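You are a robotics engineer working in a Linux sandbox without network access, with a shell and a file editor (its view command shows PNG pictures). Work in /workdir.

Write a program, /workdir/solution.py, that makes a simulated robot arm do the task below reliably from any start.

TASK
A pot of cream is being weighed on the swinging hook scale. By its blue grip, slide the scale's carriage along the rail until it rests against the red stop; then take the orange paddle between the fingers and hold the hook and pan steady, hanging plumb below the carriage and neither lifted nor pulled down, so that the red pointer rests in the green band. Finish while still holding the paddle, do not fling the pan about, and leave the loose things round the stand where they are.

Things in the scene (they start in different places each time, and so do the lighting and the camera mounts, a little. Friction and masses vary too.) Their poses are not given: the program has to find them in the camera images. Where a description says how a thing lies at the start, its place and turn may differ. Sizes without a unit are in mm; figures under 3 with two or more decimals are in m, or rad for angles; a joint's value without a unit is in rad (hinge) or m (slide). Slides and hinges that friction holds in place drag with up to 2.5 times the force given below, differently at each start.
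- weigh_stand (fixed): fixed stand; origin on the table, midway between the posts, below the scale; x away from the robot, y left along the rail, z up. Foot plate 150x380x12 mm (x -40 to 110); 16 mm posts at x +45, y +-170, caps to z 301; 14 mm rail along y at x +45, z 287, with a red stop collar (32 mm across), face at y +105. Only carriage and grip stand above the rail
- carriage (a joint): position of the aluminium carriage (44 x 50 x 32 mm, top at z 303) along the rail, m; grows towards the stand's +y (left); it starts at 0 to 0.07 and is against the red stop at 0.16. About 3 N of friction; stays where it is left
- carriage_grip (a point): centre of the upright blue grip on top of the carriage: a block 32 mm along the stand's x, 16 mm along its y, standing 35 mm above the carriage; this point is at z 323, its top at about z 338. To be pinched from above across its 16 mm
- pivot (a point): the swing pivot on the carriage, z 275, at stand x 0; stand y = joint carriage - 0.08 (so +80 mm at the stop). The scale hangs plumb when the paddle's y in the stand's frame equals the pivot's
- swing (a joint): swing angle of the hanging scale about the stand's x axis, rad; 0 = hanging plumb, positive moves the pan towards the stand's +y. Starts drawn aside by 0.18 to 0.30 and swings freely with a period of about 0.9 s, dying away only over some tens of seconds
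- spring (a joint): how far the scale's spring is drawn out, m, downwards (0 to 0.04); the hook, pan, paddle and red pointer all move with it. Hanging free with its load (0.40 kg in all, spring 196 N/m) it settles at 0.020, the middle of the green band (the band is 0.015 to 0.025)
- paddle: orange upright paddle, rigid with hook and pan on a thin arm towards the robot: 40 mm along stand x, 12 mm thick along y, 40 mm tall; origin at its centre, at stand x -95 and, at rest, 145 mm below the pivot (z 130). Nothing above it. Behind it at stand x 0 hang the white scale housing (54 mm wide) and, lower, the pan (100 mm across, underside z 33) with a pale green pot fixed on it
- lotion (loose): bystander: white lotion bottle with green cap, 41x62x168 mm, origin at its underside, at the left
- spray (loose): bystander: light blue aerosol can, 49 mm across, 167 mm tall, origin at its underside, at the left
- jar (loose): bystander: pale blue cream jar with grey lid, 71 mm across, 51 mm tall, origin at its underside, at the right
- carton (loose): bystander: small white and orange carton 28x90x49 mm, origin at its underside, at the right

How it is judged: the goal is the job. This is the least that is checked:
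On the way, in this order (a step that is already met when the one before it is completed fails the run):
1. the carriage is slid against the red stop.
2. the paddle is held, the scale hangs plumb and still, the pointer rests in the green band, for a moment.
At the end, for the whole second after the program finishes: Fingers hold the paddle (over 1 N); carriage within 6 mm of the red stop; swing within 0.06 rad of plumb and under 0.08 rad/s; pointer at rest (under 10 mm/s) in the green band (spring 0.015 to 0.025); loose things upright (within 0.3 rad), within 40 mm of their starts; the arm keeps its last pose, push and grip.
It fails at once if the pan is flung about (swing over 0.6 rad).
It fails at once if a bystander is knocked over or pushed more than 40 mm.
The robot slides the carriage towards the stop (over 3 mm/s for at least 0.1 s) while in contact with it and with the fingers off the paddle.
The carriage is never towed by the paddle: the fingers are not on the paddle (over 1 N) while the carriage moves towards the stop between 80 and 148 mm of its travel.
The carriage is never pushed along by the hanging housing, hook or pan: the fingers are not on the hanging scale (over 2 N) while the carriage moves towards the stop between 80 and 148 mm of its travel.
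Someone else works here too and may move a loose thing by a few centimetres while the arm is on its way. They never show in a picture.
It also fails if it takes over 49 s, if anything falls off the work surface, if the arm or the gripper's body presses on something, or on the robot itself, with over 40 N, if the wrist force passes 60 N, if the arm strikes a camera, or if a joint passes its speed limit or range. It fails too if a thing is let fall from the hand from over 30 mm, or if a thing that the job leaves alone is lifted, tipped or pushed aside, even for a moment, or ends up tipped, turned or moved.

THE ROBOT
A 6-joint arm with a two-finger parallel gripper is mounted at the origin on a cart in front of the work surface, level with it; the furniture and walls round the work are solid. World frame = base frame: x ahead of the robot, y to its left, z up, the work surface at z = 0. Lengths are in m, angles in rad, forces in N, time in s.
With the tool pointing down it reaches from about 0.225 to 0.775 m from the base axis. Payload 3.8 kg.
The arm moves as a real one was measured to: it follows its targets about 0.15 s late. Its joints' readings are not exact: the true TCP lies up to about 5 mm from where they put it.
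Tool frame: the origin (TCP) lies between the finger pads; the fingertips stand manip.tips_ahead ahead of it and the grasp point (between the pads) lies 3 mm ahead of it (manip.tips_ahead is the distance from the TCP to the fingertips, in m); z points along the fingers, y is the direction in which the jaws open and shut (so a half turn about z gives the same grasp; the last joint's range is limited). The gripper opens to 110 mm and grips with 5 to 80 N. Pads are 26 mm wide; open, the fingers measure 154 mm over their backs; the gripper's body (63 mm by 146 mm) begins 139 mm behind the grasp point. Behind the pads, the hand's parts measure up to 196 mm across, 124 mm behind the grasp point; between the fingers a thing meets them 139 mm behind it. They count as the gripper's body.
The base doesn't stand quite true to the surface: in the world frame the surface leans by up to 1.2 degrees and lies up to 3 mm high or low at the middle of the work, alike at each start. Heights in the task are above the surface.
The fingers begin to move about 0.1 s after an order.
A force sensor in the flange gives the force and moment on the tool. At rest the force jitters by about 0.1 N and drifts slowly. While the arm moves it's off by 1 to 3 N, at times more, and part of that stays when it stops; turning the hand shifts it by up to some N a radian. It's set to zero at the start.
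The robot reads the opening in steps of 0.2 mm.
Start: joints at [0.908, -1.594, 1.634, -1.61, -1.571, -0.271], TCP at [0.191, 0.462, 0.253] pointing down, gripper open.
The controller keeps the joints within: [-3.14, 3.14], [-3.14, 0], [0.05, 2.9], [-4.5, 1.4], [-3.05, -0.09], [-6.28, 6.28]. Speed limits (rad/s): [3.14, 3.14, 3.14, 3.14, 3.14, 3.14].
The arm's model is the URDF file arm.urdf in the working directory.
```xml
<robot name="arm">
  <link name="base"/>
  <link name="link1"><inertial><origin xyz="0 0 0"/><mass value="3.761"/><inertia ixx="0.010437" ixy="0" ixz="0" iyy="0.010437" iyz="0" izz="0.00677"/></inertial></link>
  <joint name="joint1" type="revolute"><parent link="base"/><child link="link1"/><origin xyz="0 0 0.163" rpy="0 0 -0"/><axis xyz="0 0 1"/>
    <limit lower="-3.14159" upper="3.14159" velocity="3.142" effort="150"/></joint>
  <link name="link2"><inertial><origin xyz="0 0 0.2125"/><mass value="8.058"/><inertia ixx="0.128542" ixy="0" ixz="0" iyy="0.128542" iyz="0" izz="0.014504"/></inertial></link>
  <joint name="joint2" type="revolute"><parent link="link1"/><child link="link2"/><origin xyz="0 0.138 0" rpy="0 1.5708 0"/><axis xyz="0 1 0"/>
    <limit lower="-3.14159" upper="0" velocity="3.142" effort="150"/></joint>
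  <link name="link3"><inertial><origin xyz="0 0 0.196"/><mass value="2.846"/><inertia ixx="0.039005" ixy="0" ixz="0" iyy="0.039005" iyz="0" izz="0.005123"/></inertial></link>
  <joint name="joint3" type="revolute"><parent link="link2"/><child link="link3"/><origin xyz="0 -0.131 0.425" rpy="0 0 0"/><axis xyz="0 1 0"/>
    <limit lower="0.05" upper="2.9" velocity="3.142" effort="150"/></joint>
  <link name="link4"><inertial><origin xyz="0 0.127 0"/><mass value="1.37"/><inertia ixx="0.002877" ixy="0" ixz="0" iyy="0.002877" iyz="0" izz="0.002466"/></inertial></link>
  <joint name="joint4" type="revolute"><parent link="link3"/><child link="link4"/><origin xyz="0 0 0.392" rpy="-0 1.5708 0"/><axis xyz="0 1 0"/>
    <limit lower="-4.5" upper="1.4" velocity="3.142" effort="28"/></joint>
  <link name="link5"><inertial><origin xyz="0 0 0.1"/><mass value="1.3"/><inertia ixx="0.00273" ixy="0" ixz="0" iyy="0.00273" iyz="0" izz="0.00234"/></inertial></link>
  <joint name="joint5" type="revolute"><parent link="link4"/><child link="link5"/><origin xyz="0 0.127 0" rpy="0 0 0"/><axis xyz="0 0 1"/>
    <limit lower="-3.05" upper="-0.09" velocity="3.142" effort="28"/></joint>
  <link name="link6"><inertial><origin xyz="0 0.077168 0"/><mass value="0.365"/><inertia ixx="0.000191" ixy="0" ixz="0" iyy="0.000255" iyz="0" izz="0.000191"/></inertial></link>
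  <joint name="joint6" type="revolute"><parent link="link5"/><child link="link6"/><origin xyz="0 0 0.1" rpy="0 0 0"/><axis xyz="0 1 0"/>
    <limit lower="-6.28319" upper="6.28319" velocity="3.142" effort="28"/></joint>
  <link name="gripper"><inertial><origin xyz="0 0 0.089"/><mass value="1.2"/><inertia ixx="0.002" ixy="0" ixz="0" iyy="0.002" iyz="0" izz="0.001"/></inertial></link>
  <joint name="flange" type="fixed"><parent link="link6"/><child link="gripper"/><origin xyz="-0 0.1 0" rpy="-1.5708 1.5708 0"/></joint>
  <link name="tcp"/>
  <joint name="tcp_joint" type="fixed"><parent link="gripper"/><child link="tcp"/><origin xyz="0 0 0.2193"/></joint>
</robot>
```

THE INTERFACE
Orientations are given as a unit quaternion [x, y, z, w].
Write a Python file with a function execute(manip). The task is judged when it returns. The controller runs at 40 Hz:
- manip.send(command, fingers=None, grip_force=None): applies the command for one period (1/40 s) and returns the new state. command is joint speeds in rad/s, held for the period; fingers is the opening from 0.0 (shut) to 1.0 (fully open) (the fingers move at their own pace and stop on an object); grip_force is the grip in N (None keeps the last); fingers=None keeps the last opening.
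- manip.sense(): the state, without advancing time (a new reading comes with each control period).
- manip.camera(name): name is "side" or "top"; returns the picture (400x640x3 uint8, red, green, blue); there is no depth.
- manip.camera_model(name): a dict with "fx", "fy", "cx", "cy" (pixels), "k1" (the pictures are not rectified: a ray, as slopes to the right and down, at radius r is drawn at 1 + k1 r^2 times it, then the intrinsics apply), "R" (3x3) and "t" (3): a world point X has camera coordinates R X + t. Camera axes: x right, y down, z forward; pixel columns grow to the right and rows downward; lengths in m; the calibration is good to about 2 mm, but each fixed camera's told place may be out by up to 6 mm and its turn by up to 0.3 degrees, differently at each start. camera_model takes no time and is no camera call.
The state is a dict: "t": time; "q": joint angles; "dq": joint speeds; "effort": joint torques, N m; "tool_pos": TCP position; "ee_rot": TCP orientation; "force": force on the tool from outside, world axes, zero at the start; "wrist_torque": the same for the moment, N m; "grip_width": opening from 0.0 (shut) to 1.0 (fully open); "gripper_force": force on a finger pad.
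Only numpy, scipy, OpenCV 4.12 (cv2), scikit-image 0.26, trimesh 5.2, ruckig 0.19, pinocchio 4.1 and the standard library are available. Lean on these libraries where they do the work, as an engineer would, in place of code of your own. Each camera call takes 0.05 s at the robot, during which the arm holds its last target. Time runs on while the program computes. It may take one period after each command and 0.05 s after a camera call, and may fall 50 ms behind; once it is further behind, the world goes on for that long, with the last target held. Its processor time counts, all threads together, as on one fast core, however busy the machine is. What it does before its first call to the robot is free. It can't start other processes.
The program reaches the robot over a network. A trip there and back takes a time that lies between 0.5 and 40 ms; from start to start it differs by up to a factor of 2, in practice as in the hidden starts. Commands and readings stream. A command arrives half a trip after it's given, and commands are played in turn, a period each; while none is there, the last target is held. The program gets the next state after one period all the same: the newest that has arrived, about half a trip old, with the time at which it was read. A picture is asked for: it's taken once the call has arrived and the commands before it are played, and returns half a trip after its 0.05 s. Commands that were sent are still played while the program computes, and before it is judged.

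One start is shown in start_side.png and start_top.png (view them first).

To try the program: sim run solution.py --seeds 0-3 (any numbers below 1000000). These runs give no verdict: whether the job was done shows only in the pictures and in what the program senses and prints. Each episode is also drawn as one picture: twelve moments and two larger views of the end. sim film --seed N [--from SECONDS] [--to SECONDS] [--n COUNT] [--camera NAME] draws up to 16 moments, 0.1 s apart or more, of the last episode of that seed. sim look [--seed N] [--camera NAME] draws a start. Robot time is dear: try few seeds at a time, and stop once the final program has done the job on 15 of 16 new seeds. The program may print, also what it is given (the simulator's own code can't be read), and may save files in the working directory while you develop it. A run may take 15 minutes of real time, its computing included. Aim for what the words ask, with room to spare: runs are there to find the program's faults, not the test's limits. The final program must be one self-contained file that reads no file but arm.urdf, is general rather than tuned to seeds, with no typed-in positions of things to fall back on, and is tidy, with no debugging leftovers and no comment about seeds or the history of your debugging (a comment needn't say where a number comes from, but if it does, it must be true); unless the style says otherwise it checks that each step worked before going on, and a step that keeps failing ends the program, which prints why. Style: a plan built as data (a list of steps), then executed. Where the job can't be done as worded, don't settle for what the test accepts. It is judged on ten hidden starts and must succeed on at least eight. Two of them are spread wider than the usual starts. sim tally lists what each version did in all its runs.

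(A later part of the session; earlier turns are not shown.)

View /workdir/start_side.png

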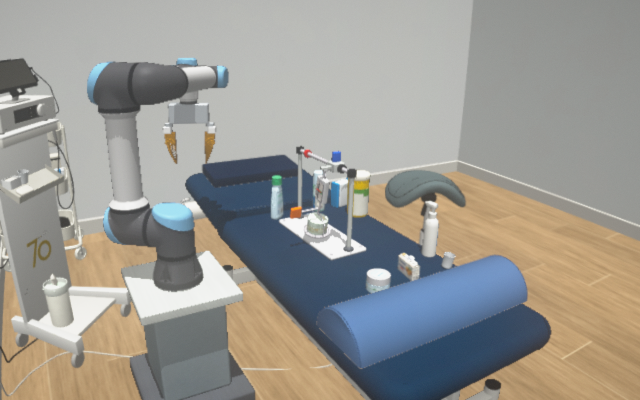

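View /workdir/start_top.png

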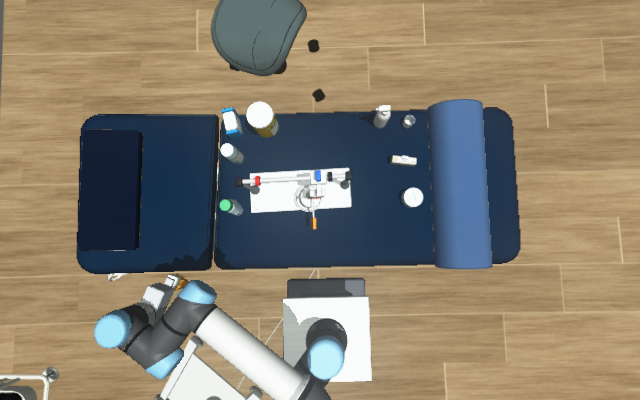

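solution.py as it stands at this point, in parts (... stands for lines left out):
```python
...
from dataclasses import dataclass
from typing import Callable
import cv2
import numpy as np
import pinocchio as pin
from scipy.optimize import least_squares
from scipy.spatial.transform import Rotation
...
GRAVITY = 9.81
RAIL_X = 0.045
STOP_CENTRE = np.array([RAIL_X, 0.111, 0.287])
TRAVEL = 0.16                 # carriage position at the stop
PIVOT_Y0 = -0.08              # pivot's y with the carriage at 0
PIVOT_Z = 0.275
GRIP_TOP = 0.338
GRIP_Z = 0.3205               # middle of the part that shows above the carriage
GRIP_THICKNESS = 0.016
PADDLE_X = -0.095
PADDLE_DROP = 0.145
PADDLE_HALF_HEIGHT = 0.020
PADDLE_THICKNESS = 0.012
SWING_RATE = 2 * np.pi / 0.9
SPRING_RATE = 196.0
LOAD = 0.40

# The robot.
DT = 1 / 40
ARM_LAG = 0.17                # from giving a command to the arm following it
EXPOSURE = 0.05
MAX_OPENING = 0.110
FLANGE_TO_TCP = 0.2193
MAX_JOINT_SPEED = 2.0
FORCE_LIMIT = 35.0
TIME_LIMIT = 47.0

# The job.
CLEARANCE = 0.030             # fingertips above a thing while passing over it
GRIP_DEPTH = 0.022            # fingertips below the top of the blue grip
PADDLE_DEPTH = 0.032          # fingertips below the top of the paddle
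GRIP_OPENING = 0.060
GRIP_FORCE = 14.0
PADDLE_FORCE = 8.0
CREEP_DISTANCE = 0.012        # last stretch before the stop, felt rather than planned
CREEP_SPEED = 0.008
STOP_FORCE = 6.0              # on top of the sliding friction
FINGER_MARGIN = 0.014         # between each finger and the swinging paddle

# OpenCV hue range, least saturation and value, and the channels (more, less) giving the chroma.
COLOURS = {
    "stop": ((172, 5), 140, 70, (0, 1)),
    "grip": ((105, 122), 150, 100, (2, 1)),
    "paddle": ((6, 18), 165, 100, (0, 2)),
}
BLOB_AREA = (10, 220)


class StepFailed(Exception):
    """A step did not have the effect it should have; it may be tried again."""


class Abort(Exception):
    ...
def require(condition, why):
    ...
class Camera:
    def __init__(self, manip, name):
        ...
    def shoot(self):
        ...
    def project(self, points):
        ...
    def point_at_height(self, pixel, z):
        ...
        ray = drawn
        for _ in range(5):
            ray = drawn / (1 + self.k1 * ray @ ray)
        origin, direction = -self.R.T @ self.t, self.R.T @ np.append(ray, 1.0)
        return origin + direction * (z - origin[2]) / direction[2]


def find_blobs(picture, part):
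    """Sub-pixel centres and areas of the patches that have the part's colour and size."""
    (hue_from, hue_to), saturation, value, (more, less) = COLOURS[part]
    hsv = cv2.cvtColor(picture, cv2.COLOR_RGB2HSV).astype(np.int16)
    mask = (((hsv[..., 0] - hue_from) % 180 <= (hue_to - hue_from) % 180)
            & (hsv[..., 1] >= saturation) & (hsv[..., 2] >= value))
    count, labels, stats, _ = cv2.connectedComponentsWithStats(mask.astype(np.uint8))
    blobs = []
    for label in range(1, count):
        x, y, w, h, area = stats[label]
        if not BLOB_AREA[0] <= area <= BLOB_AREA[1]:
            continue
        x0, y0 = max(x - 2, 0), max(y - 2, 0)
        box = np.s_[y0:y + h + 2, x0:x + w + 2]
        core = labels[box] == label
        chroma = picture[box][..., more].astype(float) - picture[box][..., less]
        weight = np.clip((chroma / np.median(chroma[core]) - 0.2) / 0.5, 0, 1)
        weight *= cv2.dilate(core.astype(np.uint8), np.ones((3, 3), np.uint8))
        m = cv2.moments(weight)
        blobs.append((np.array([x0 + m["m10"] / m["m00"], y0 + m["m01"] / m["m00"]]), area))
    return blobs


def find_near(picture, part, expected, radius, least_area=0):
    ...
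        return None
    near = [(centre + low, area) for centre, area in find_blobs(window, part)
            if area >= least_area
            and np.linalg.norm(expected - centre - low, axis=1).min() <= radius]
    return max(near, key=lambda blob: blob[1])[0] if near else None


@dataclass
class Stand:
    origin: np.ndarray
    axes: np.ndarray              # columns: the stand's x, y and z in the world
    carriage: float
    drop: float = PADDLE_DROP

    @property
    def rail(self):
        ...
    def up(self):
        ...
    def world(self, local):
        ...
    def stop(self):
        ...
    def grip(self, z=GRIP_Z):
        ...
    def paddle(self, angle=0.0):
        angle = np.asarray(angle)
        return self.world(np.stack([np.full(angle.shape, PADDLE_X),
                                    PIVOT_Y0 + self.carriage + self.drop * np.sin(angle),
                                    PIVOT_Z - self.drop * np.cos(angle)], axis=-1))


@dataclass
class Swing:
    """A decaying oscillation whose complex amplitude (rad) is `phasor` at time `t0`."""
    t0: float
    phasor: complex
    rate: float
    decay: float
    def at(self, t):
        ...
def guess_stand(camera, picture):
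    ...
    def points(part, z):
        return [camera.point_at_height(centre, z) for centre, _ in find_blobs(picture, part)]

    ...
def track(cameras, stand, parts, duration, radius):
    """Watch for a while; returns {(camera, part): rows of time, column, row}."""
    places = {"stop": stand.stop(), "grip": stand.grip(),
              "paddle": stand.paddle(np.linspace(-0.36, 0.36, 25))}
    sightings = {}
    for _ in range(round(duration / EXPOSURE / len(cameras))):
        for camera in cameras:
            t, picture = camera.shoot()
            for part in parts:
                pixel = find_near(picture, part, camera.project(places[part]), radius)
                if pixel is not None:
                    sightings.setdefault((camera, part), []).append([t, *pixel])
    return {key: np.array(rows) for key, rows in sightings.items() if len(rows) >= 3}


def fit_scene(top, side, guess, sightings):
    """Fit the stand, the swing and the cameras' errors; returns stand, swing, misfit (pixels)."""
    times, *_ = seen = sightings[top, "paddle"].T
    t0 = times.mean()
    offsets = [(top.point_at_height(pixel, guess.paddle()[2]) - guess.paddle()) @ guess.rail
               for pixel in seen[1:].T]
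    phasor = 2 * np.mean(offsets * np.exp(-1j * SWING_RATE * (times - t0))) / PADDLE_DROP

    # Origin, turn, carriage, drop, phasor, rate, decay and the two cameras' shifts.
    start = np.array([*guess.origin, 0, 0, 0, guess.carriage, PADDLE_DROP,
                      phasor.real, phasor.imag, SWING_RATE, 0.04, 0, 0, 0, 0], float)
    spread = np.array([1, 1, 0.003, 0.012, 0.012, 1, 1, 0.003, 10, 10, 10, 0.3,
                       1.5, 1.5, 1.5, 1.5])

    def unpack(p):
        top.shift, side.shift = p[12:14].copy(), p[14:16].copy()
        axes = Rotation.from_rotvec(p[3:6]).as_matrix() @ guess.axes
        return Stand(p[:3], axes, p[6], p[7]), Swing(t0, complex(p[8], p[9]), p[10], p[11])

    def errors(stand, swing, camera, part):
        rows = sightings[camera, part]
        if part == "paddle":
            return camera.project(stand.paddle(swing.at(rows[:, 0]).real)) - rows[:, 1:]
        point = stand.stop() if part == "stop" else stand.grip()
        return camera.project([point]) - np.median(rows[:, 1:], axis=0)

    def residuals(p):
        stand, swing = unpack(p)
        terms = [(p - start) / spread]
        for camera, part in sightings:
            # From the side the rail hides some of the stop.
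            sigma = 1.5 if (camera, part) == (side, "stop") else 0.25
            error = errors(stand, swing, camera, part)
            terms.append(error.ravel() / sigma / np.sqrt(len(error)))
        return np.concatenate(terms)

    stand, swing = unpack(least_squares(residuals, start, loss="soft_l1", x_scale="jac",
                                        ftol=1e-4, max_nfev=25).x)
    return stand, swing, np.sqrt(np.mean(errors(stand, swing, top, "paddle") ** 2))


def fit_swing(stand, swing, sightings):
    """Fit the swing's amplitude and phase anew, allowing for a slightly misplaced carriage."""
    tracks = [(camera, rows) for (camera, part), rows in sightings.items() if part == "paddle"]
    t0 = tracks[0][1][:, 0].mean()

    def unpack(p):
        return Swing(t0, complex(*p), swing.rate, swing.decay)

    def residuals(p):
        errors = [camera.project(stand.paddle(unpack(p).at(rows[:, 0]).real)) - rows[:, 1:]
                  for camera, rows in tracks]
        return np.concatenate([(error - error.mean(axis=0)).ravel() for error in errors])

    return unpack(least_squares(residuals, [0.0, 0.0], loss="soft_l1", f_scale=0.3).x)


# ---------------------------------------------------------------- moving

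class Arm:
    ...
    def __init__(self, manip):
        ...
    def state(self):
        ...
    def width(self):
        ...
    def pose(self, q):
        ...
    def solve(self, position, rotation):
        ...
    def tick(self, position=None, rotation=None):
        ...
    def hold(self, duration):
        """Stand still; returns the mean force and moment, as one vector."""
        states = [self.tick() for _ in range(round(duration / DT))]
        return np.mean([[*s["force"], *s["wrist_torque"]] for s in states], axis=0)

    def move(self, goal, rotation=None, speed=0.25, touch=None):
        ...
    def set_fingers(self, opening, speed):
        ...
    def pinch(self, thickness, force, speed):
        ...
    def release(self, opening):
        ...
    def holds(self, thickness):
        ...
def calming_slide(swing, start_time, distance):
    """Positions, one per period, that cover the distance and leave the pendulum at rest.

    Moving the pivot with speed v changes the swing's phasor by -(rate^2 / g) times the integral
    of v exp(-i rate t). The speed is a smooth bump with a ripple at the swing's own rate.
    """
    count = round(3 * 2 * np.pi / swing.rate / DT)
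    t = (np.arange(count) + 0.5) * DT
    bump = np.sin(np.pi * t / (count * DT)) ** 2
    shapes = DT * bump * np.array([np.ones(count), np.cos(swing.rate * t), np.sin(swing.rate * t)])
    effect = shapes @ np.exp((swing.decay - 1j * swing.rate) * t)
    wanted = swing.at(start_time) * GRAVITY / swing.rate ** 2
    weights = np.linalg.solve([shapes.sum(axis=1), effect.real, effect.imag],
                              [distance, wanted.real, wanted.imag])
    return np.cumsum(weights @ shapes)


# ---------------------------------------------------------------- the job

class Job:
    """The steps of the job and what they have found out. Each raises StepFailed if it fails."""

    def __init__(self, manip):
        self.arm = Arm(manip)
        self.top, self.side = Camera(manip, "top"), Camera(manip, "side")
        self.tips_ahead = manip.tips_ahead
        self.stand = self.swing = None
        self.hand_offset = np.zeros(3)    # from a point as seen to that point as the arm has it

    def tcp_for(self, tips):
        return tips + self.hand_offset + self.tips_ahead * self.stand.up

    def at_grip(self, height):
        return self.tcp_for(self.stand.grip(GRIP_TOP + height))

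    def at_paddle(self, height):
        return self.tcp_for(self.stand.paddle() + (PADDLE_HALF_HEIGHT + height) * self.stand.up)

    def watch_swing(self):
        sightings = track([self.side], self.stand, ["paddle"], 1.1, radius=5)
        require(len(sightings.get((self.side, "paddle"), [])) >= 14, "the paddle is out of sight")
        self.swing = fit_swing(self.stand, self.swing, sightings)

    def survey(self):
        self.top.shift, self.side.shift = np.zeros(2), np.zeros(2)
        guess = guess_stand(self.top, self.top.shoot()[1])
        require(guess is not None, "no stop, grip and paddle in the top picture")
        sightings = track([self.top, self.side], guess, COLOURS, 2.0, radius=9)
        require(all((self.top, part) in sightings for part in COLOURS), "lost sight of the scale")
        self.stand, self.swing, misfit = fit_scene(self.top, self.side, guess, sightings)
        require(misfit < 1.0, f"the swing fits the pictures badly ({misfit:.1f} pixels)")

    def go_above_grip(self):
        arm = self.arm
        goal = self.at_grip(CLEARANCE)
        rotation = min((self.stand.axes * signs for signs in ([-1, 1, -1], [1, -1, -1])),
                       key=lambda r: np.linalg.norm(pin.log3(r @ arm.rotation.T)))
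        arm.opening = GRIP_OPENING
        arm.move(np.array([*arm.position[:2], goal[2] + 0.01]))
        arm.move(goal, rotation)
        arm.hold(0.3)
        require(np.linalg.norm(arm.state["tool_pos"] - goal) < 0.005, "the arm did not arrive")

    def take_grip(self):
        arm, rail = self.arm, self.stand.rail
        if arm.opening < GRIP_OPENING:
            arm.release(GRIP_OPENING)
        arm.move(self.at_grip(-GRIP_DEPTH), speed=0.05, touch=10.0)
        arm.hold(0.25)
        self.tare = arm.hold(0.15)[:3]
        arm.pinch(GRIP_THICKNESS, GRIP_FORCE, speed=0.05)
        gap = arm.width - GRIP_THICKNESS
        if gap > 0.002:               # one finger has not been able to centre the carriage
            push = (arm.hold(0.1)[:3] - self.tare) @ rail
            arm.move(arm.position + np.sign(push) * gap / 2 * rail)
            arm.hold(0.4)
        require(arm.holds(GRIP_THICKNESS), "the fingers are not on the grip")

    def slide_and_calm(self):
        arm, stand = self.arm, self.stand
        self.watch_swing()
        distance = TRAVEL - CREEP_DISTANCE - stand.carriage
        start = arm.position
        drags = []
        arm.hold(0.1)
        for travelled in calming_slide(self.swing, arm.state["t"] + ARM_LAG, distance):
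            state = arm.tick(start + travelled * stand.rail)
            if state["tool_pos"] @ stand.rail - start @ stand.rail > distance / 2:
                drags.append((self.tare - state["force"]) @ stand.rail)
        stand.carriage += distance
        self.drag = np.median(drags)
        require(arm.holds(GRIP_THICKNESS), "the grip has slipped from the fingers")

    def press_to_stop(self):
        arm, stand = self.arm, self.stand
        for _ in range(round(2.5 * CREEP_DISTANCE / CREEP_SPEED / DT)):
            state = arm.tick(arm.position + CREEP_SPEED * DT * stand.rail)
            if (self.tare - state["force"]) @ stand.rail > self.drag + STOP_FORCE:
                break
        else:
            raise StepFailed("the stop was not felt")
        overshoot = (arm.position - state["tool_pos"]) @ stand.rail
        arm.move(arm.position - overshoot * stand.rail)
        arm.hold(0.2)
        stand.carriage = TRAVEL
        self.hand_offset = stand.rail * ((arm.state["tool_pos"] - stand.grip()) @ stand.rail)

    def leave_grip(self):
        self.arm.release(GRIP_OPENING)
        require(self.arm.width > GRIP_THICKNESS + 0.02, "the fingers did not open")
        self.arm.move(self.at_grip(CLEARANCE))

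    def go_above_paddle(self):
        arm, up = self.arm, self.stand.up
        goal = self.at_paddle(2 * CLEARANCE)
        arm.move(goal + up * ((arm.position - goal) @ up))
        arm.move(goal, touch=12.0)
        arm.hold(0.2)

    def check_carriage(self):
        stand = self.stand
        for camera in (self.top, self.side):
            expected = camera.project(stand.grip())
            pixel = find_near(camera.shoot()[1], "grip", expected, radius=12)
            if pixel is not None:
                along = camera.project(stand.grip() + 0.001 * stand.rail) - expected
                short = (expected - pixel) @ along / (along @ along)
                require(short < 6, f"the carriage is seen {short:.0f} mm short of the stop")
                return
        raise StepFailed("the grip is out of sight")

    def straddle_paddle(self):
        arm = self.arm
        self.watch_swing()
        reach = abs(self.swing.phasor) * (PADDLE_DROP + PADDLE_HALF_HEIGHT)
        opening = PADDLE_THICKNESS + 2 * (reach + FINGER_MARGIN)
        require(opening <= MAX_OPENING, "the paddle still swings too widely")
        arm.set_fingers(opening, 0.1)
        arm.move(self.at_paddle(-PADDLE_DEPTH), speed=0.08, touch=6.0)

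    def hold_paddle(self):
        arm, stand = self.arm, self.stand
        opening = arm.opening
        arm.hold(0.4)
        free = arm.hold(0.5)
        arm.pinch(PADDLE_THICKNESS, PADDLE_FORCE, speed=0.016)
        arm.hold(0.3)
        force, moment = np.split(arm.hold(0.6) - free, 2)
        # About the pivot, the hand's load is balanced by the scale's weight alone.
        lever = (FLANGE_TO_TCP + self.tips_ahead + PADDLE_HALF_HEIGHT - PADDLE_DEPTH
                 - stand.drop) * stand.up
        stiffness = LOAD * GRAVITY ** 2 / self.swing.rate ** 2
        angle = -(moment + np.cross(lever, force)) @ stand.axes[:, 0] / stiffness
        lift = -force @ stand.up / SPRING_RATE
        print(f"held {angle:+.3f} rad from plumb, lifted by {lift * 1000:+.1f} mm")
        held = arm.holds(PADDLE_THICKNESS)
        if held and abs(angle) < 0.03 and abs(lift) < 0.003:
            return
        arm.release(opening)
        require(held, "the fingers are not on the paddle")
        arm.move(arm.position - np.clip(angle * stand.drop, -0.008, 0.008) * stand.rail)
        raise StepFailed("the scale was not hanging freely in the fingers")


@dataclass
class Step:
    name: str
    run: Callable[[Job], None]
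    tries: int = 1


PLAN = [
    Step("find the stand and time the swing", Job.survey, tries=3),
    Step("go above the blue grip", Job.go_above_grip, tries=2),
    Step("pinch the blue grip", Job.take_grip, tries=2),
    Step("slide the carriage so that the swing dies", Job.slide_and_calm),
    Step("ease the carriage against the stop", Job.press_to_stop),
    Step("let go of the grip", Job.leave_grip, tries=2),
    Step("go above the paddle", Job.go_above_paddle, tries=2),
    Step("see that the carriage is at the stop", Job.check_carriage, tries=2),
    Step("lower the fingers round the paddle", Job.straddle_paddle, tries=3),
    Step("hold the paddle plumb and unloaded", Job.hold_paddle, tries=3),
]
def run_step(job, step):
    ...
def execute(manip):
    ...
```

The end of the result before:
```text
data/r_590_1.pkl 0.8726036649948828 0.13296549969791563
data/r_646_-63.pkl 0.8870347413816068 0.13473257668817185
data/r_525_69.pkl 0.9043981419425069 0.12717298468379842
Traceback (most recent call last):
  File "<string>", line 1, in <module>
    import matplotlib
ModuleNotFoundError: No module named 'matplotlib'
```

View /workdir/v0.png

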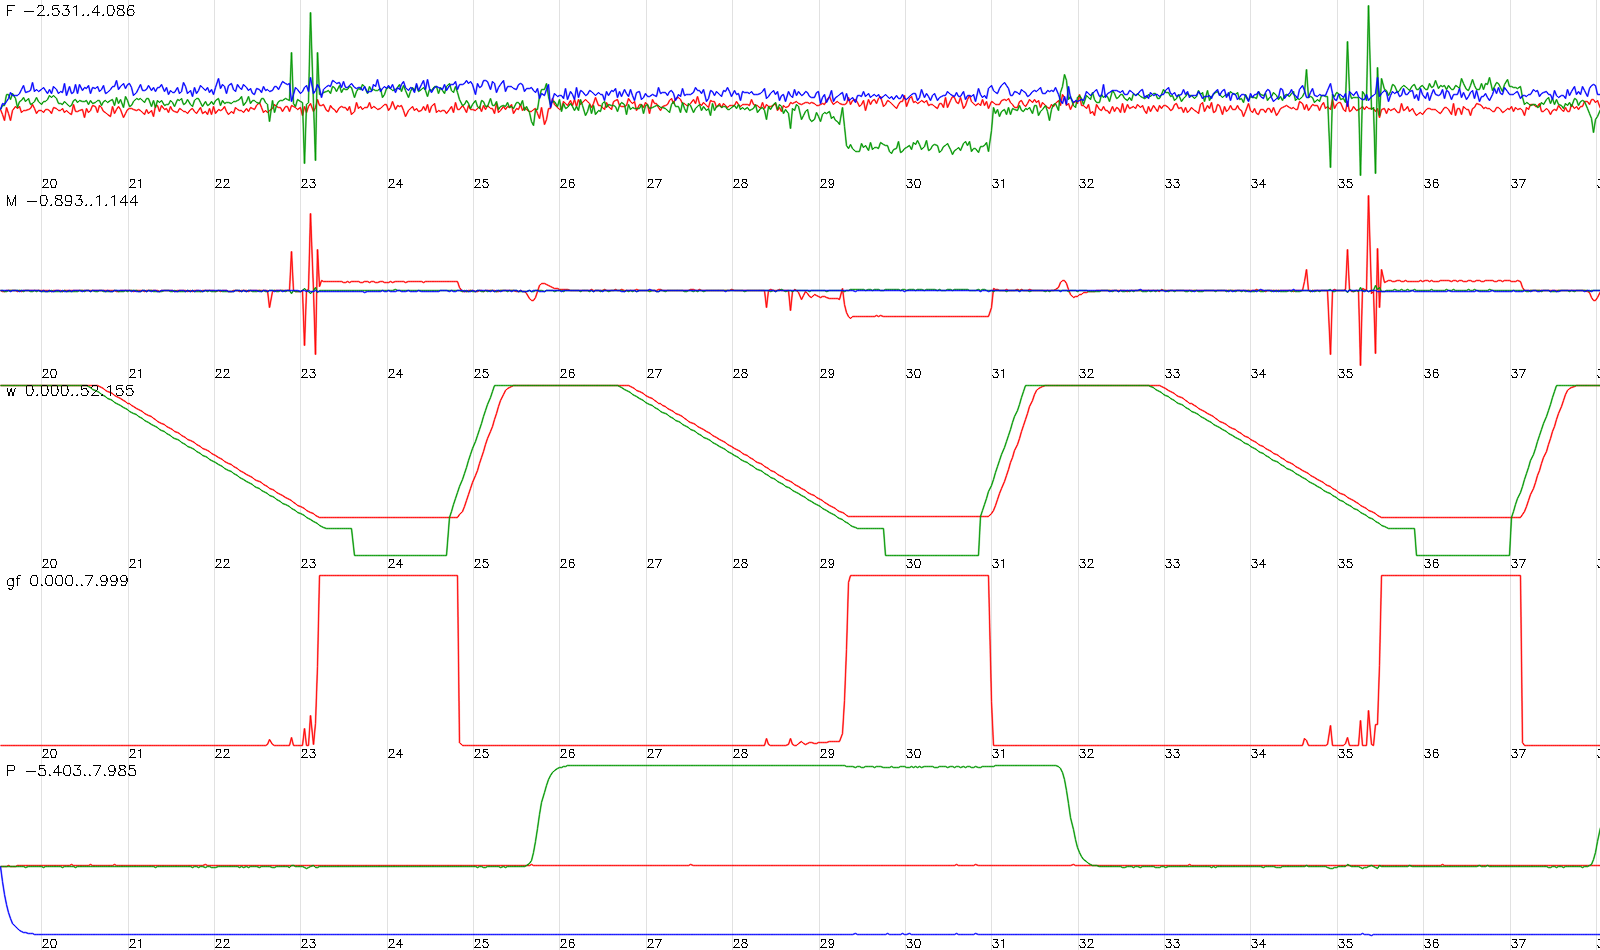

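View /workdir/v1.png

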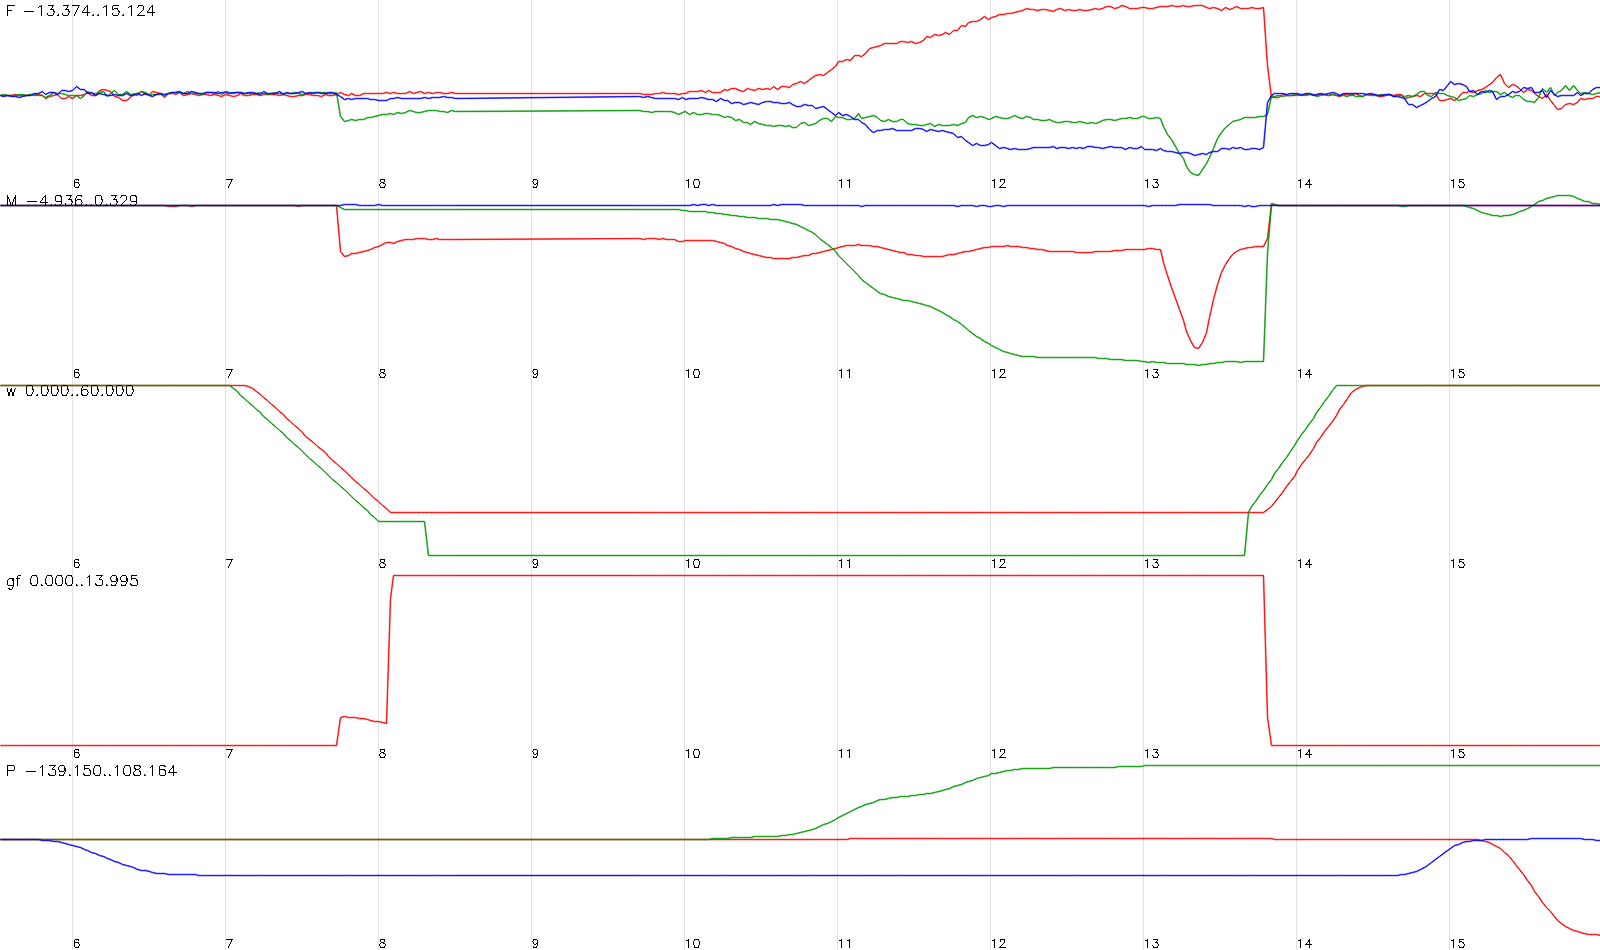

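```bash
cd /workdir; cat > lev.py <<'E'
import pickle,glob,numpy as np
np.set_printoptions(linewidth=200,precision=4,suppress=True)
for f in glob.glob('data/r_*'):
    d=pickle.load(open(f,'rb'));L=d['log'];A=d['stand']['axes']
    t=np.array([l[3]['t'] for l in L]);g=lambda k:np.array([l[3][k] for l in L])
    F=g('force')@A;M=g('wrist_torque')@A;gf=g('gripper_force')
    i=np.where((gf>13)&(t<17))[0][-1]; w=slice(i-30,i+20)
    print(f,'lever',np.polyfit(F[w,1],M[w,0],1)[0],np.polyfit(F[w,0],M[w,1],1)[0])
    print(np.array([np.median(M[(t>a)&(t<a+.5),0]) for a in np.arange(20,t[-1]-.5,.5)]))
E
python3 lev.py
python3 - <<'E'
s=open('solution.py').read()
def rep(a,b):
    global s
    assert s.count(a)==1,a
    s=s.replace(a,b)
rep('''ARM_LAG = 0.17                # from giving a command to the arm following it
''','''ARM_LAG = 0.14                # from giving a command to the arm following it
ARM_GAIN = 0.89               # share of a ripple at the swing's rate that the arm follows
''')
rep('''FLANGE_TO_TCP = 0.2193
''','''SENSOR_LEVER = 0.32           # measured: moment read per newton of side force on the pads
''')
rep('''FINGER_MARGIN = 0.014         # between each finger and the swinging paddle
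''','''YIELD_RATE = 0.0003           # m/s per newton across the rail while sliding
FINGER_MARGIN = 0.014         # between each finger and the swinging paddle
CAGE_PLAY = 0.0015            # between each finger and the paddle while feeling for plumb
PLUMB_TOLERANCE = 0.01        # rad, beyond that play
LIFT_TOLERANCE = 0.003
''')
rep('''        """Stand still; returns the mean force and moment, as one vector."""
        states = [self.tick() for _ in range(round(duration / DT))]
        return np.mean([[*s["force"], *s["wrist_torque"]] for s in states], axis=0)
''','''        """Stand still; returns the median force and the median moment."""
        states = [self.tick() for _ in range(round(duration / DT))]
        return np.median([[s["force"], s["wrist_torque"]] for s in states], axis=0)
''')
rep("wanted = swing.at(start_time) * GRAVITY / swing.rate ** 2","wanted = swing.at(start_time) * GRAVITY / swing.rate ** 2 / ARM_GAIN")
rep('''    """Positions, one per period, that''','''    """Advances, one per period, that''')
rep("return np.cumsum(weights @ shapes)","return weights @ shapes")
rep('''as the arm has it
''','''as the arm has it
        self.free_force = self.free_moment = None     # readings with nothing in the hand
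        self.drag = 0.0                   # the carriage's friction
''')
rep("self.tare = arm.hold(0.15)[:3]","self.free_force, _ = arm.hold(0.15)")
rep("(arm.hold(0.1)[:3] - self.tare) @ rail","(arm.hold(0.1)[0] - self.free_force) @ rail")
rep('''    def survey(self):''','''    def advance(self, distance):
        """One period along the rail, yielding across it; returns the force against the motion."""
        arm, rail = self.arm, self.stand.rail
        force = arm.state["force"] - self.free_force
        across = force - rail * (force @ rail)
        arm.tick(arm.position + distance * rail + YIELD_RATE * DT * across)
        return (self.free_force - arm.state["force"]) @ rail

    def survey(self):''')
a=s.index("        start = arm.position\n        drags"); b=s.index("        require(arm.holds(GRIP_THICKNESS), \"the grip has sl")
s=s[:a]+'''        arm.hold(0.1)
        drags = [self.advance(step)
                 for step in calming_slide(self.swing, arm.state["t"] + ARM_LAG, distance)]
        self.drag = np.median(drags[len(drags) // 2:])
        stand.carriage += distance
'''+s[b:]
rep('''            state = arm.tick(arm.position + CREEP_SPEED * DT * stand.rail)
            if (self.tare - state["force"]) @ stand.rail > self.drag + STOP_FORCE:''','''            if self.advance(CREEP_SPEED * DT) > self.drag + STOP_FORCE:''')
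rep('(arm.position - state["tool_pos"])','(arm.position - arm.state["tool_pos"])')
a=s.index("    def hold_paddle"); b=s.index("@dataclass\nclass Step")
s=s[:a]+'''    def cage_paddle(self):
        arm, opening = self.arm, PADDLE_THICKNESS + 2 * CAGE_PLAY
        arm.hold(0.4)
        _, self.free_moment = arm.hold(0.4)
        arm.set_fingers(opening, 0.016)
        require(abs(arm.width - opening) < 0.002, "the fingers did not close round the paddle")

    def find_plumb(self):
        """Off plumb, the scale leans on one finger: move until it leans on neither."""
        arm, stand = self.arm, self.stand
        stiffness = LOAD * GRAVITY ** 2 / self.swing.rate ** 2      # N m per rad
        for _ in range(4):
            arm.hold(0.4)
            lean = (arm.hold(0.8)[1] - self.free_moment) @ stand.axes[:, 0] / SENSOR_LEVER
            angle = -lean * stand.drop / stiffness
            if abs(angle) < PLUMB_TOLERANCE:
                return
            error = np.clip(angle * stand.drop + np.sign(angle) * CAGE_PLAY, -0.008, 0.008)
            arm.move(arm.position - error * stand.rail, speed=0.006)
        raise StepFailed(f"the scale stays {angle:+.3f} rad from plumb")

    def hold_paddle(self):
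        arm = self.arm
        before, _ = arm.hold(0.5)
        arm.pinch(PADDLE_THICKNESS, PADDLE_FORCE, speed=0.016)
        after, _ = arm.hold(0.5)
        lift = (before - after) @ self.stand.up / SPRING_RATE
        held = arm.holds(PADDLE_THICKNESS)
        if not held or abs(lift) > LIFT_TOLERANCE:
            arm.release(PADDLE_THICKNESS + 2 * CAGE_PLAY)
            raise StepFailed(f"the pan is lifted by {lift * 1000:+.1f} mm" if held
                             else "the fingers are not on the paddle")


'''+s[b:]
rep('''    Step("hold the paddle plumb and unloaded", Job.hold_paddle, tries=3),''','''    Step("close in until the paddle is caged", Job.cage_paddle),
    Step("centre the fingers on plumb", Job.find_plumb),
    Step("hold the paddle without loading the spring", Job.hold_paddle, tries=3),''')
open('solution.py','w').write(s)
E
cat > mkdev.py <<'E'
import sys
s=open('solution.py').read()
def rep(a,b):
    global s
    assert s.count(a)==1,a
    s=s.replace(a,b)
rep("            if abs(angle) < PLUMB_T","            print(f'      lean angle {angle:+.4f}')\n            if abs(angle) < PLUMB_T")
rep("        held = arm.holds(PADDLE","        print(f'      lift {lift*1000:+.1f} mm, Fy {(after-before)@self.stand.rail:+.2f}')\n        held = arm.holds(PADDLE")
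rep("                require(short <","                print(f'      short {short:.1f} {camera.name}')\n                require(short <")
rep("        self.swing = fit_swing(self.stand, self.swing, sightings)","""        old=self.swing; self.swing = fit_swing(self.stand, self.swing, sightings); n=self.swing
        tm=old.t0+2.2; print('      n',len(sightings[self.side,'paddle']),'ratio',np.round(n.phasor*np.exp(-1j*6.815*(n.t0-tm))/old.at(tm),2) if self.stand.carriage>.1 else np.round(n.phasor/old.at(n.t0),2))""")
if len(sys.argv)>1: rep("        goal = self.at_paddle(2 * CLEARANCE)","        self.hand_offset=self.hand_offset+%s*self.stand.rail\n        goal = self.at_paddle(2 * CLEARANCE)"%sys.argv[1])
open('dev.py','w').write(s+open('wrap.txt').read())
E
python3 mkdev.py; sim run dev.py --seeds 11,14
```

```text
data/r_590_1.pkl lever 0.32440182326978745 -0.32840164532786936
[-0.0218 -0.0241 -0.0232 -0.0233 -0.0233 -0.023  -0.0231 -0.0248  0.0258  0.0262  0.0261]
data/r_646_-63.pkl lever 0.321745367383003 -0.3318779494990878
[-0.0354 -0.0352 -0.037  -0.0365 -0.036  -0.0355 -0.036  -0.0347 -0.0358 -0.0381 -0.0004  0.0014  0.0019 -0.0348 -0.0377 -0.0303 -0.0355 -0.0351 -0.035  -0.0343 -0.1086 -0.2894 -0.2916 -0.2924
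 -0.0348 -0.0333 -0.0409 -0.037  -0.0357 -0.0364 -0.0375 -0.0362  0.1459  0.1456  0.1475 -0.036 ]
data/r_525_69.pkl lever 0.33324522427371855 -0.3311507532529795
[-0.0229 -0.0238 -0.0229 -0.0228 -0.0233 -0.0226  0.0836  0.083   0.0841  0.0842 -0.0241 -0.015  -0.0173 -0.0178 -0.0163 -0.0188 -0.0165 -0.0423 -0.1222 -0.3297 -0.3322 -0.3328 -0.0164 -0.017
 -0.0251 -0.0204 -0.0216 -0.0211 -0.0204 -0.0198 -0.0194  0.0919  0.0942  0.0951 -0.0181 -0.0222]
seed 11: ran (29.58 s)
  peaks (forces smoothed over 0.04 s; joint_speed as a share of its limit): {'wrist_N': 13.57, 'joint_speed': 0.6}
  printed:
      2.3 survey           F[ 0.  -0.  -0.2] w110.1 g0.0 amp 0.267 [ 0.646 -0.063  0.002] ypr [-24.41  -0.32   0.23] c 0.009 drop 0.1447 w 6.778 [0.3 0.9] [-0.1 -1.6]
      6.4 go_above_grip    F[1.8 1.6 0.4] w59.9 g0.0 amp 0.267 
      9.4 take_grip        F[3.  2.9 0.4] w14.8 g14.0 amp 0.267 
          n 22 ratio (0.97+0.11j)
     13.5 slide_and_calm   F[ 1.1 -3.6  0.1] w14.8 g14.0 amp 0.227 drag 5.0
     15.7 press_to_stop    F[ 2.1 -2.1 -0. ] w14.8 g14.0 amp 0.227 offset -0.6
     17.1 leave_grip       F[2.  0.8 1.3] w59.9 g0.0 amp 0.227 
     18.9 go_above_paddle  F[2.1 1.4 0.3] w59.9 g0.0 amp 0.227 
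          short 1.5 top
     18.9 check_carriage   F[2.3 1.5 0.7] w59.9 g0.0 amp 0.227 
          n 22 ratio (-0.05+0.11j)
     21.8 straddle_paddle  F[ 2.   1.5 -0. ] w48.4 g0.0 amp 0.025 
     25.0 cage_paddle      F[2.1 1.1 0.1] w15.0 g0.0 amp 0.025 
          lean angle +0.0004
     26.2 find_plumb       F[2.  1.1 0.3] w15.0 g0.0 amp 0.025 
          lift -0.1 mm, Fy +0.28
     28.2 hold_paddle      F[2.4 1.4 0.1] w11.5 g8.0 amp 0.025 
    Done: the carriage is at the stop and the scale is held steady.
seed 14: ran (27.15 s)
  peaks (forces smoothed over 0.04 s; joint_speed as a share of its limit): {'wrist_N': 12.49, 'joint_speed': 0.31}
  printed:
      2.2 survey           F[ 0.2  0.1 -0. ] w110.1 g0.0 amp 0.224 [ 0.525  0.069 -0.001] ypr [19.92  0.13 -0.09] c 0.043 drop 0.1455 w 6.798 [-0.1  0.2] [-0.4  1.3]
      5.5 go_above_grip    F[-0.3  0.4 -0.4] w59.9 g0.0 amp 0.224 
      8.5 take_grip        F[ 1.  -2.1 -0.8] w15.0 g14.0 amp 0.224 
          n 22 ratio (0.98-0.07j)
     12.6 slide_and_calm   F[ 2.2 -3.1  0.3] w15.0 g14.0 amp 0.202 drag 4.5
     13.7 press_to_stop    F[ 0.8 -2.7  0.3] w15.0 g14.0 amp 0.202 offset -9.2
     15.0 leave_grip       F[-0.8 -0.3  1.5] w59.9 g0.0 amp 0.202 
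     16.8 go_above_paddle  F[-0.5  0.4  0.1] w59.9 g0.0 amp 0.202 
          short 1.2 top
     16.8 check_carriage   F[-0.5  0.3  0.3] w59.9 g0.0 amp 0.202 
          n 22 ratio (-0.03-0.01j)
     19.7 straddle_paddle  F[ 0.   0.  -0.7] w42.2 g0.0 amp 0.007 
     22.6 cage_paddle      F[-0.5  0.4  0.2] w15.0 g0.0 amp 0.007 
          lean angle +0.0002
     23.8 find_plumb       F[-0.3  0.3 -0.1] w15.0 g0.0 amp 0.007 
          lift +0.5 mm, Fy +0.55
     25.7 hold_paddle      F[-0.6  0.6  0. ] w11.5 g8.0 amp 0.007 
    Done: the carriage is at the stop and the scale is held steady.
seed 11 drawn, picture: /workdir/pics/film_11_11.png
seed 14 drawn, picture: /workdir/pics/film_11_14.png
2 run
```

```bash
cd /workdir; python3 - <<'E'
s=open('solution.py').read()
def rep(a,b):
    global s
    assert s.count(a)==1,a
    s=s.replace(a,b)
rep("SENSOR_LEVER = 0.32 ","SENSOR_LEVER = 0.33 ")
rep("MAX_JOINT_SPEED = 2.0","MAX_JOINT_SPEED = 2.5")
rep("FORCE_LIMIT = 35.0","FORCE_LIMIT = 42.0")
rep("GRIP_OPENING = 0.060\n","GRIP_OPENING = 0.070\nGRIP_LEAN = 0.25              # wrist leant towards the robot, to reach a far stand\nEND_MARGIN = 0.008            # the pinch is aimed at least this far from the rail's other end\n")
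rep("CREEP_DISTANCE = 0.012 ","CREEP_DISTANCE = 0.018 ")
rep("round(2.5 * CREEP","round(2.2 * CREEP")
a=s.index("# OpenCV hue"); b=s.index("BLOB_AREA =")
s=s[:a]+'''# Per camera: OpenCV hue range, least saturation, least value. Lit tops look paler from above.
PARTS = ("stop", "grip", "paddle")
COLOURS = {
    "top": {"stop": ((172, 5), 130, 70), "grip": ((98, 122), 125, 125),
            "paddle": ((6, 28), 125, 90)},
    "side": {"stop": ((172, 5), 140, 70), "grip": ((105, 122), 150, 80),
             "paddle": ((6, 19), 170, 70)},
}
CHROMA = {"stop": (0, 1), "grip": (2, 1), "paddle": (0, 2)}      # strong and weak channel
'''+s[b:]
a=s.index("def find_blobs"); b=s.index("@dataclass\nclass Stand")
s=s[:a].rstrip()+'''

    def blobs(self, picture, part):
        """Sub-pixel centres of the patches that have the part's colour and size, largest first."""
        (hue_from, hue_to), saturation, value = COLOURS[self.name][part]
        strong, weak = CHROMA[part]
        hsv = cv2.cvtColor(picture, cv2.COLOR_RGB2HSV).astype(np.int16)
        mask = (((hsv[..., 0] - hue_from) % 180 <= (hue_to - hue_from) % 180)
                & (hsv[..., 1] >= saturation) & (hsv[..., 2] >= value))
        _, labels, stats, _ = cv2.connectedComponentsWithStats(mask.astype(np.uint8))
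        centres = []
        for label in 1 + np.argsort(-stats[1:, cv2.CC_STAT_AREA]):
            x, y, w, h, area = stats[label]
            if not BLOB_AREA[0] <= area <= BLOB_AREA[1]:
                continue
            x0, y0 = max(x - 2, 0), max(y - 2, 0)
            box = np.s_[y0:y + h + 2, x0:x + w + 2]
            core = labels[box] == label
            chroma = picture[box][..., strong].astype(float) - picture[box][..., weak]
            weight = np.clip((chroma / np.median(chroma[core]) - 0.2) / 0.5, 0, 1)
            weight *= cv2.dilate(core.astype(np.uint8), np.ones((3, 3), np.uint8))
            m = cv2.moments(weight)
            centres.append(np.array([x0 + m["m10"] / m["m00"], y0 + m["m01"] / m["m00"]]))
        return centres

    def find(self, picture, part, places, radius):
        """The part's pixel, if it shows within radius pixels of any of the places; else None."""
        expected = np.atleast_2d(self.project(places))
        low = np.maximum(expected.min(axis=0) - radius - 10, 0).astype(int)
        high = np.maximum(expected.max(axis=0) + radius + 11, 0).astype(int)
        window = picture[low[1]:high[1], low[0]:high[0]]
        for centre in self.blobs(window, part) if window.size else []:
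            if np.linalg.norm(expected - centre - low, axis=1).min() <= radius:
                return centre + low
        return None


'''+s[b:]
rep("for centre, _ in find_blobs(picture, part)]","for centre in camera.blobs(picture, part)]")
rep("find_near(picture, part, camera.project(places[part]), radius)","camera.find(picture, part, places[part], radius)")
rep('''            expected = camera.project(stand.grip())
            pixel = find_near(camera.shoot()[1], "grip", expected, radius=12)
            if pixel is not None:
''','''            pixel = camera.find(camera.shoot()[1], "grip", stand.grip(), radius=12)
            if pixel is not None:
                expected = camera.project(stand.grip())
''')
rep("guess, COLOURS, 2.0","guess, PARTS, 2.0")
rep("for part in COLOURS)","for part in PARTS)")
rep('''    times, *_ = seen = sightings[top, "paddle"].T
''','''    times, pixels = sightings[top, "paddle"][:, 0], sightings[top, "paddle"][:, 1:]
''')
rep("for pixel in seen[1:].T]","for pixel in pixels]")
a=s.index("    def tcp_for"); b=s.index("    def advance")
s=s[:a]+'''    def hand_rotation(self, lean):
        """Fingers down, leant about the rail, with the jaws opening along it."""
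        return self.stand.axes @ pin.exp3(np.array([0.0, np.pi - lean, 0.0]))

    def tcp_for(self, tips, lean):
        return tips + self.hand_offset - self.tips_ahead * self.hand_rotation(lean)[:, 2]

    def at_grip(self, height):
        """The TCP that puts the fingertips this high above the top of the blue grip."""
        return self.tcp_for(self.stand.grip(GRIP_TOP + height), GRIP_LEAN)

    def at_paddle(self, height):
        """The TCP that puts the fingertips this high above the top of the plumb paddle."""
        return self.tcp_for(self.stand.paddle() + (PADDLE_HALF_HEIGHT + height) * self.stand.up, 0)

    def watch_swing(self):
        """Measure the swing again; if the paddle is hidden, the last estimate stands."""
        sightings = track([self.side], self.stand, ["paddle"], 1.1, radius=6)
        rows = sightings.get((self.side, "paddle"), [])
        if len(rows) >= 14:
            self.swing = fit_swing(self.side, self.stand, self.swing, rows)

'''+s[b:]
a=s.index("def fit_swing"); b=s.index("    return unpack(least_squares(residuals, [0.0")
s=s[:a]+'''def fit_swing(camera, stand, swing, rows):
    """Fit the swing's amplitude and phase anew, allowing for a slightly misplaced carriage."""
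    times, pixels = rows[:, 0], rows[:, 1:]

    def unpack(p):
        return Swing(times.mean(), complex(*p), swing.rate, swing.decay)

    def residuals(p):
        error = camera.project(stand.paddle(unpack(p).at(times).real)) - pixels
        return (error - error.mean(axis=0)).ravel()

'''+s[b:]
rep('''        goal = self.at_grip(CLEARANCE)
        rotation = min((self.stand.axes * signs for signs in ([-1, 1, -1], [1, -1, -1])),
                       key=lambda r: np.linalg.norm(pin.log3(r @ arm.rotation.T)))
''','''        self.stand.carriage = max(self.stand.carriage, END_MARGIN)
        goal = self.at_grip(CLEARANCE)
''')
rep("arm.move(goal, rotation)","arm.move(goal, self.hand_rotation(GRIP_LEAN))")
rep("arm.move(goal + up * ((arm.position - goal) @ up))","arm.move(goal + up * ((arm.position - goal) @ up), self.hand_rotation(0))")
rep('''        opening = PADDLE_THICKNESS + 2 * (reach + FINGER_MARGIN)
        require(opening <= MAX_OPENING, "the paddle still swings too widely")
        arm.set_fingers(opening, 0.1)
''','''        swept = PADDLE_THICKNESS + 2 * reach
        require(swept + FINGER_MARGIN < MAX_OPENING, "the paddle still swings too widely")
        arm.set_fingers(min(swept + 2 * FINGER_MARGIN, MAX_OPENING), 0.1)
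''')
rep("touch=6.0","touch=8.0")
open('solution.py','w').write(s)
m=open('mkdev.py').read()
m=m.replace('"        self.swing = fit_swing(self.stand, self.swing, sightings)"','"            self.swing = fit_swing(self.side, self.stand, self.swing, rows)"').replace('"""        old=self.swing; self.swing = fit_swing(self.stand, self.swing, sightings)','"""            old=self.swing; self.swing = fit_swing(self.side, self.stand, self.swing, rows)').replace("        tm=old","            tm=old")
m=m.replace("open('dev.py'","""if len(sys.argv)>2: rep("        goal = self.at_grip(CLEARANCE)","        self.hand_offset=%s*self.stand.rail\\n        goal = self.at_grip(CLEARANCE)"%sys.argv[2])\nopen('dev.py'""")
open('mkdev.py','w').write(m)
E
cat > off.py <<'E'
import pickle,glob,numpy as np,time,solution as S
np.set_printoptions(linewidth=200,precision=4,suppress=True)
class M:
    tips_ahead=.022
    def __init__(s,d,g=1): s.d=d;s.i=0;s.t=0;s.g=g;s.v=[]
    def camera_model(s,n): return s.d['m'][n]
    def camera(s,n):
        while s.d['f'][s.i%40][0]!=n: s.i+=1
        f=s.d['f'][s.i%40]; s.t=f[2]; s.i+=1; return np.clip(f[3]*s.g,0,255).astype('u1')
    def sense(s): return dict(t=0*s.t+s.t,q=np.array([0.908, -1.594, 1.634, -1.61, -1.571, -0.271]),grip_width=1,force=np.zeros(3))
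    def send(s,v,**k): s.v.append(v); return s.sense()
for f in sorted(glob.glob('data/p*')):
  d=pickle.load(open(f,'rb'))
  for g in(.6,1.,1.3,1.6):
    m=M(d,g); j=S.Job(m)
    try: j.survey()
    except S.StepFailed as e: print(g,e);continue
    print(g,j.stand.origin,np.degrees(S.Rotation.from_matrix(j.stand.axes).as_euler('ZYX')).round(2),round(j.stand.carriage,4),round(j.stand.drop,4),round(abs(j.swing.phasor),3))
for x in(.42,.55,.65,.72):
  for y,yaw in((-.12,-30),(.12,30),(.12,-30),(-.12,30)):
    m=M(d);j=S.Job(m);a=j.arm;j.stand=S.Stand(np.array([x,y,0]),S.Rotation.from_euler('z',yaw,degrees=True).as_matrix(),0)
    try:
        g=j.at_grip(.03);a.move(np.array([*a.position[:2],g[2]+.01]));a.move(g,j.hand_rotation(S.GRIP_LEAN));j.stand.carriage=.16;a.move(j.at_grip(.03));e=a.q[2]
        g=j.at_paddle(.06);a.move(np.array([*g[:2],a.position[2]]),j.hand_rotation(0));a.move(j.at_paddle(-.03))
        print(x,y,yaw,'elbow',round(e,2),'vmax',np.abs(m.v).max().round(2),a.q.round(2))
    except S.Abort as e: print(x,y,yaw,e)
E
python3 off.py
```

```text
0.6 [ 0.5404  0.0377 -0.0002] [1.59 0.01 0.08] 0.0045 0.1446 0.211
1.0 [ 0.5405  0.0376 -0.0004] [ 1.47 -0.1   0.01] 0.0045 0.1444 0.212
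1.3 [ 0.5402  0.0368 -0.0003] [ 1.58 -0.07 -0.01] 0.0049 0.1453 0.211
1.6 [ 0.5399  0.0378 -0.0003] [1.87 0.13 0.39] 0.0048 0.1456 0.216
0.6 [ 0.5463 -0.0239 -0.0006] [-4.77 -0.06  0.24] 0.055 0.1446 0.268
1.0 [ 0.5463 -0.0239 -0.0006] [-4.75 -0.05  0.25] 0.055 0.1447 0.268
1.3 [ 0.5463 -0.0246 -0.0005] [-4.62 -0.04  0.26] 0.0554 0.1452 0.266
1.6 [ 0.5241 -0.0229 -0.0006] [-3.89  1.73  1.1 ] 0.0552 0.1531 0.261
0.6 [ 0.5902  0.0011 -0.0013] [-0.26 -0.13  0.04] 0.02 0.145 0.207
1.0 [ 0.5903  0.0011 -0.0013] [-0.31 -0.16  0.06] 0.0201 0.145 0.21
1.3 [ 0.5873  0.0008 -0.0014] [-0.31  0.07  0.06] 0.0203 0.1465 0.204
1.6 [ 0.5941  0.002  -0.0011] [-0.37 -0.24 -0.19] 0.0212 0.1443 0.208
0.6 [0.5588 0.0337 0.0019] [-11.11  -0.16   0.24] 0.0405 0.1451 0.247
1.0 [0.5588 0.0337 0.0018] [-11.15  -0.18   0.23] 0.0404 0.1451 0.248
1.3 [0.5588 0.0329 0.0019] [-11.26  -0.2    0.22] 0.0401 0.145 0.248
1.6 [0.5545 0.0352 0.0017] [-10.94   0.6    0.72] 0.039 0.1451 0.259
0.42 -0.12 -30 elbow 1.5 vmax 1.6 [-0.37 -1.87  2.15 -1.85 -1.57  0.15]
0.42 0.12 30 elbow 1.58 vmax 1.27 [ 0.03 -2.01  2.23 -1.79 -1.57 -0.5 ]
0.42 0.12 -30 elbow 1.39 vmax 1.22 [ 0.25 -1.68  2.   -1.89 -1.57  0.78]
0.42 -0.12 30 elbow 1.59 vmax 1.47 [-0.76 -2.06  2.26 -1.77 -1.57 -1.28]
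0.55 -0.12 -30 elbow 1.19 vmax 1.25 [-0.27 -1.53  1.85 -1.9  -1.57  0.25]
0.55 0.12 30 elbow 1.33 vmax 1.22 [ 0.02 -1.67  1.99 -1.89 -1.57 -0.51]
0.55 0.12 -30 elbow 1.06 vmax 1.24 [ 0.19 -1.4   1.72 -1.88 -1.57  0.72]
0.55 -0.12 30 elbow 1.36 vmax 1.22 [-0.54 -1.7   2.02 -1.89 -1.57 -1.06]
0.65 -0.12 -30 elbow 0.83 vmax 1.3 [-0.23 -1.29  1.58 -1.86 -1.57  0.3 ]
0.65 0.12 30 elbow 1.05 vmax 1.23 [ 0.01 -1.44  1.75 -1.89 -1.57 -0.51]
0.65 0.12 -30 elbow 0.65 vmax 1.4 [ 0.16 -1.19  1.44 -1.82 -1.57  0.69]
0.65 -0.12 30 elbow 1.1 vmax 1.23 [-0.44 -1.46  1.78 -1.89 -1.57 -0.96]
0.72 -0.12 -30 elbow 0.39 vmax 1.51 [-0.2  -1.13  1.35 -1.79 -1.57  0.32]
0.72 0.12 30 elbow 0.77 vmax 1.31 [ 0.01 -1.28  1.56 -1.85 -1.57 -0.51]
0.72 0.12 -30 the path is beyond the joints' limits
0.72 -0.12 30 the path is beyond the joints' limits
```

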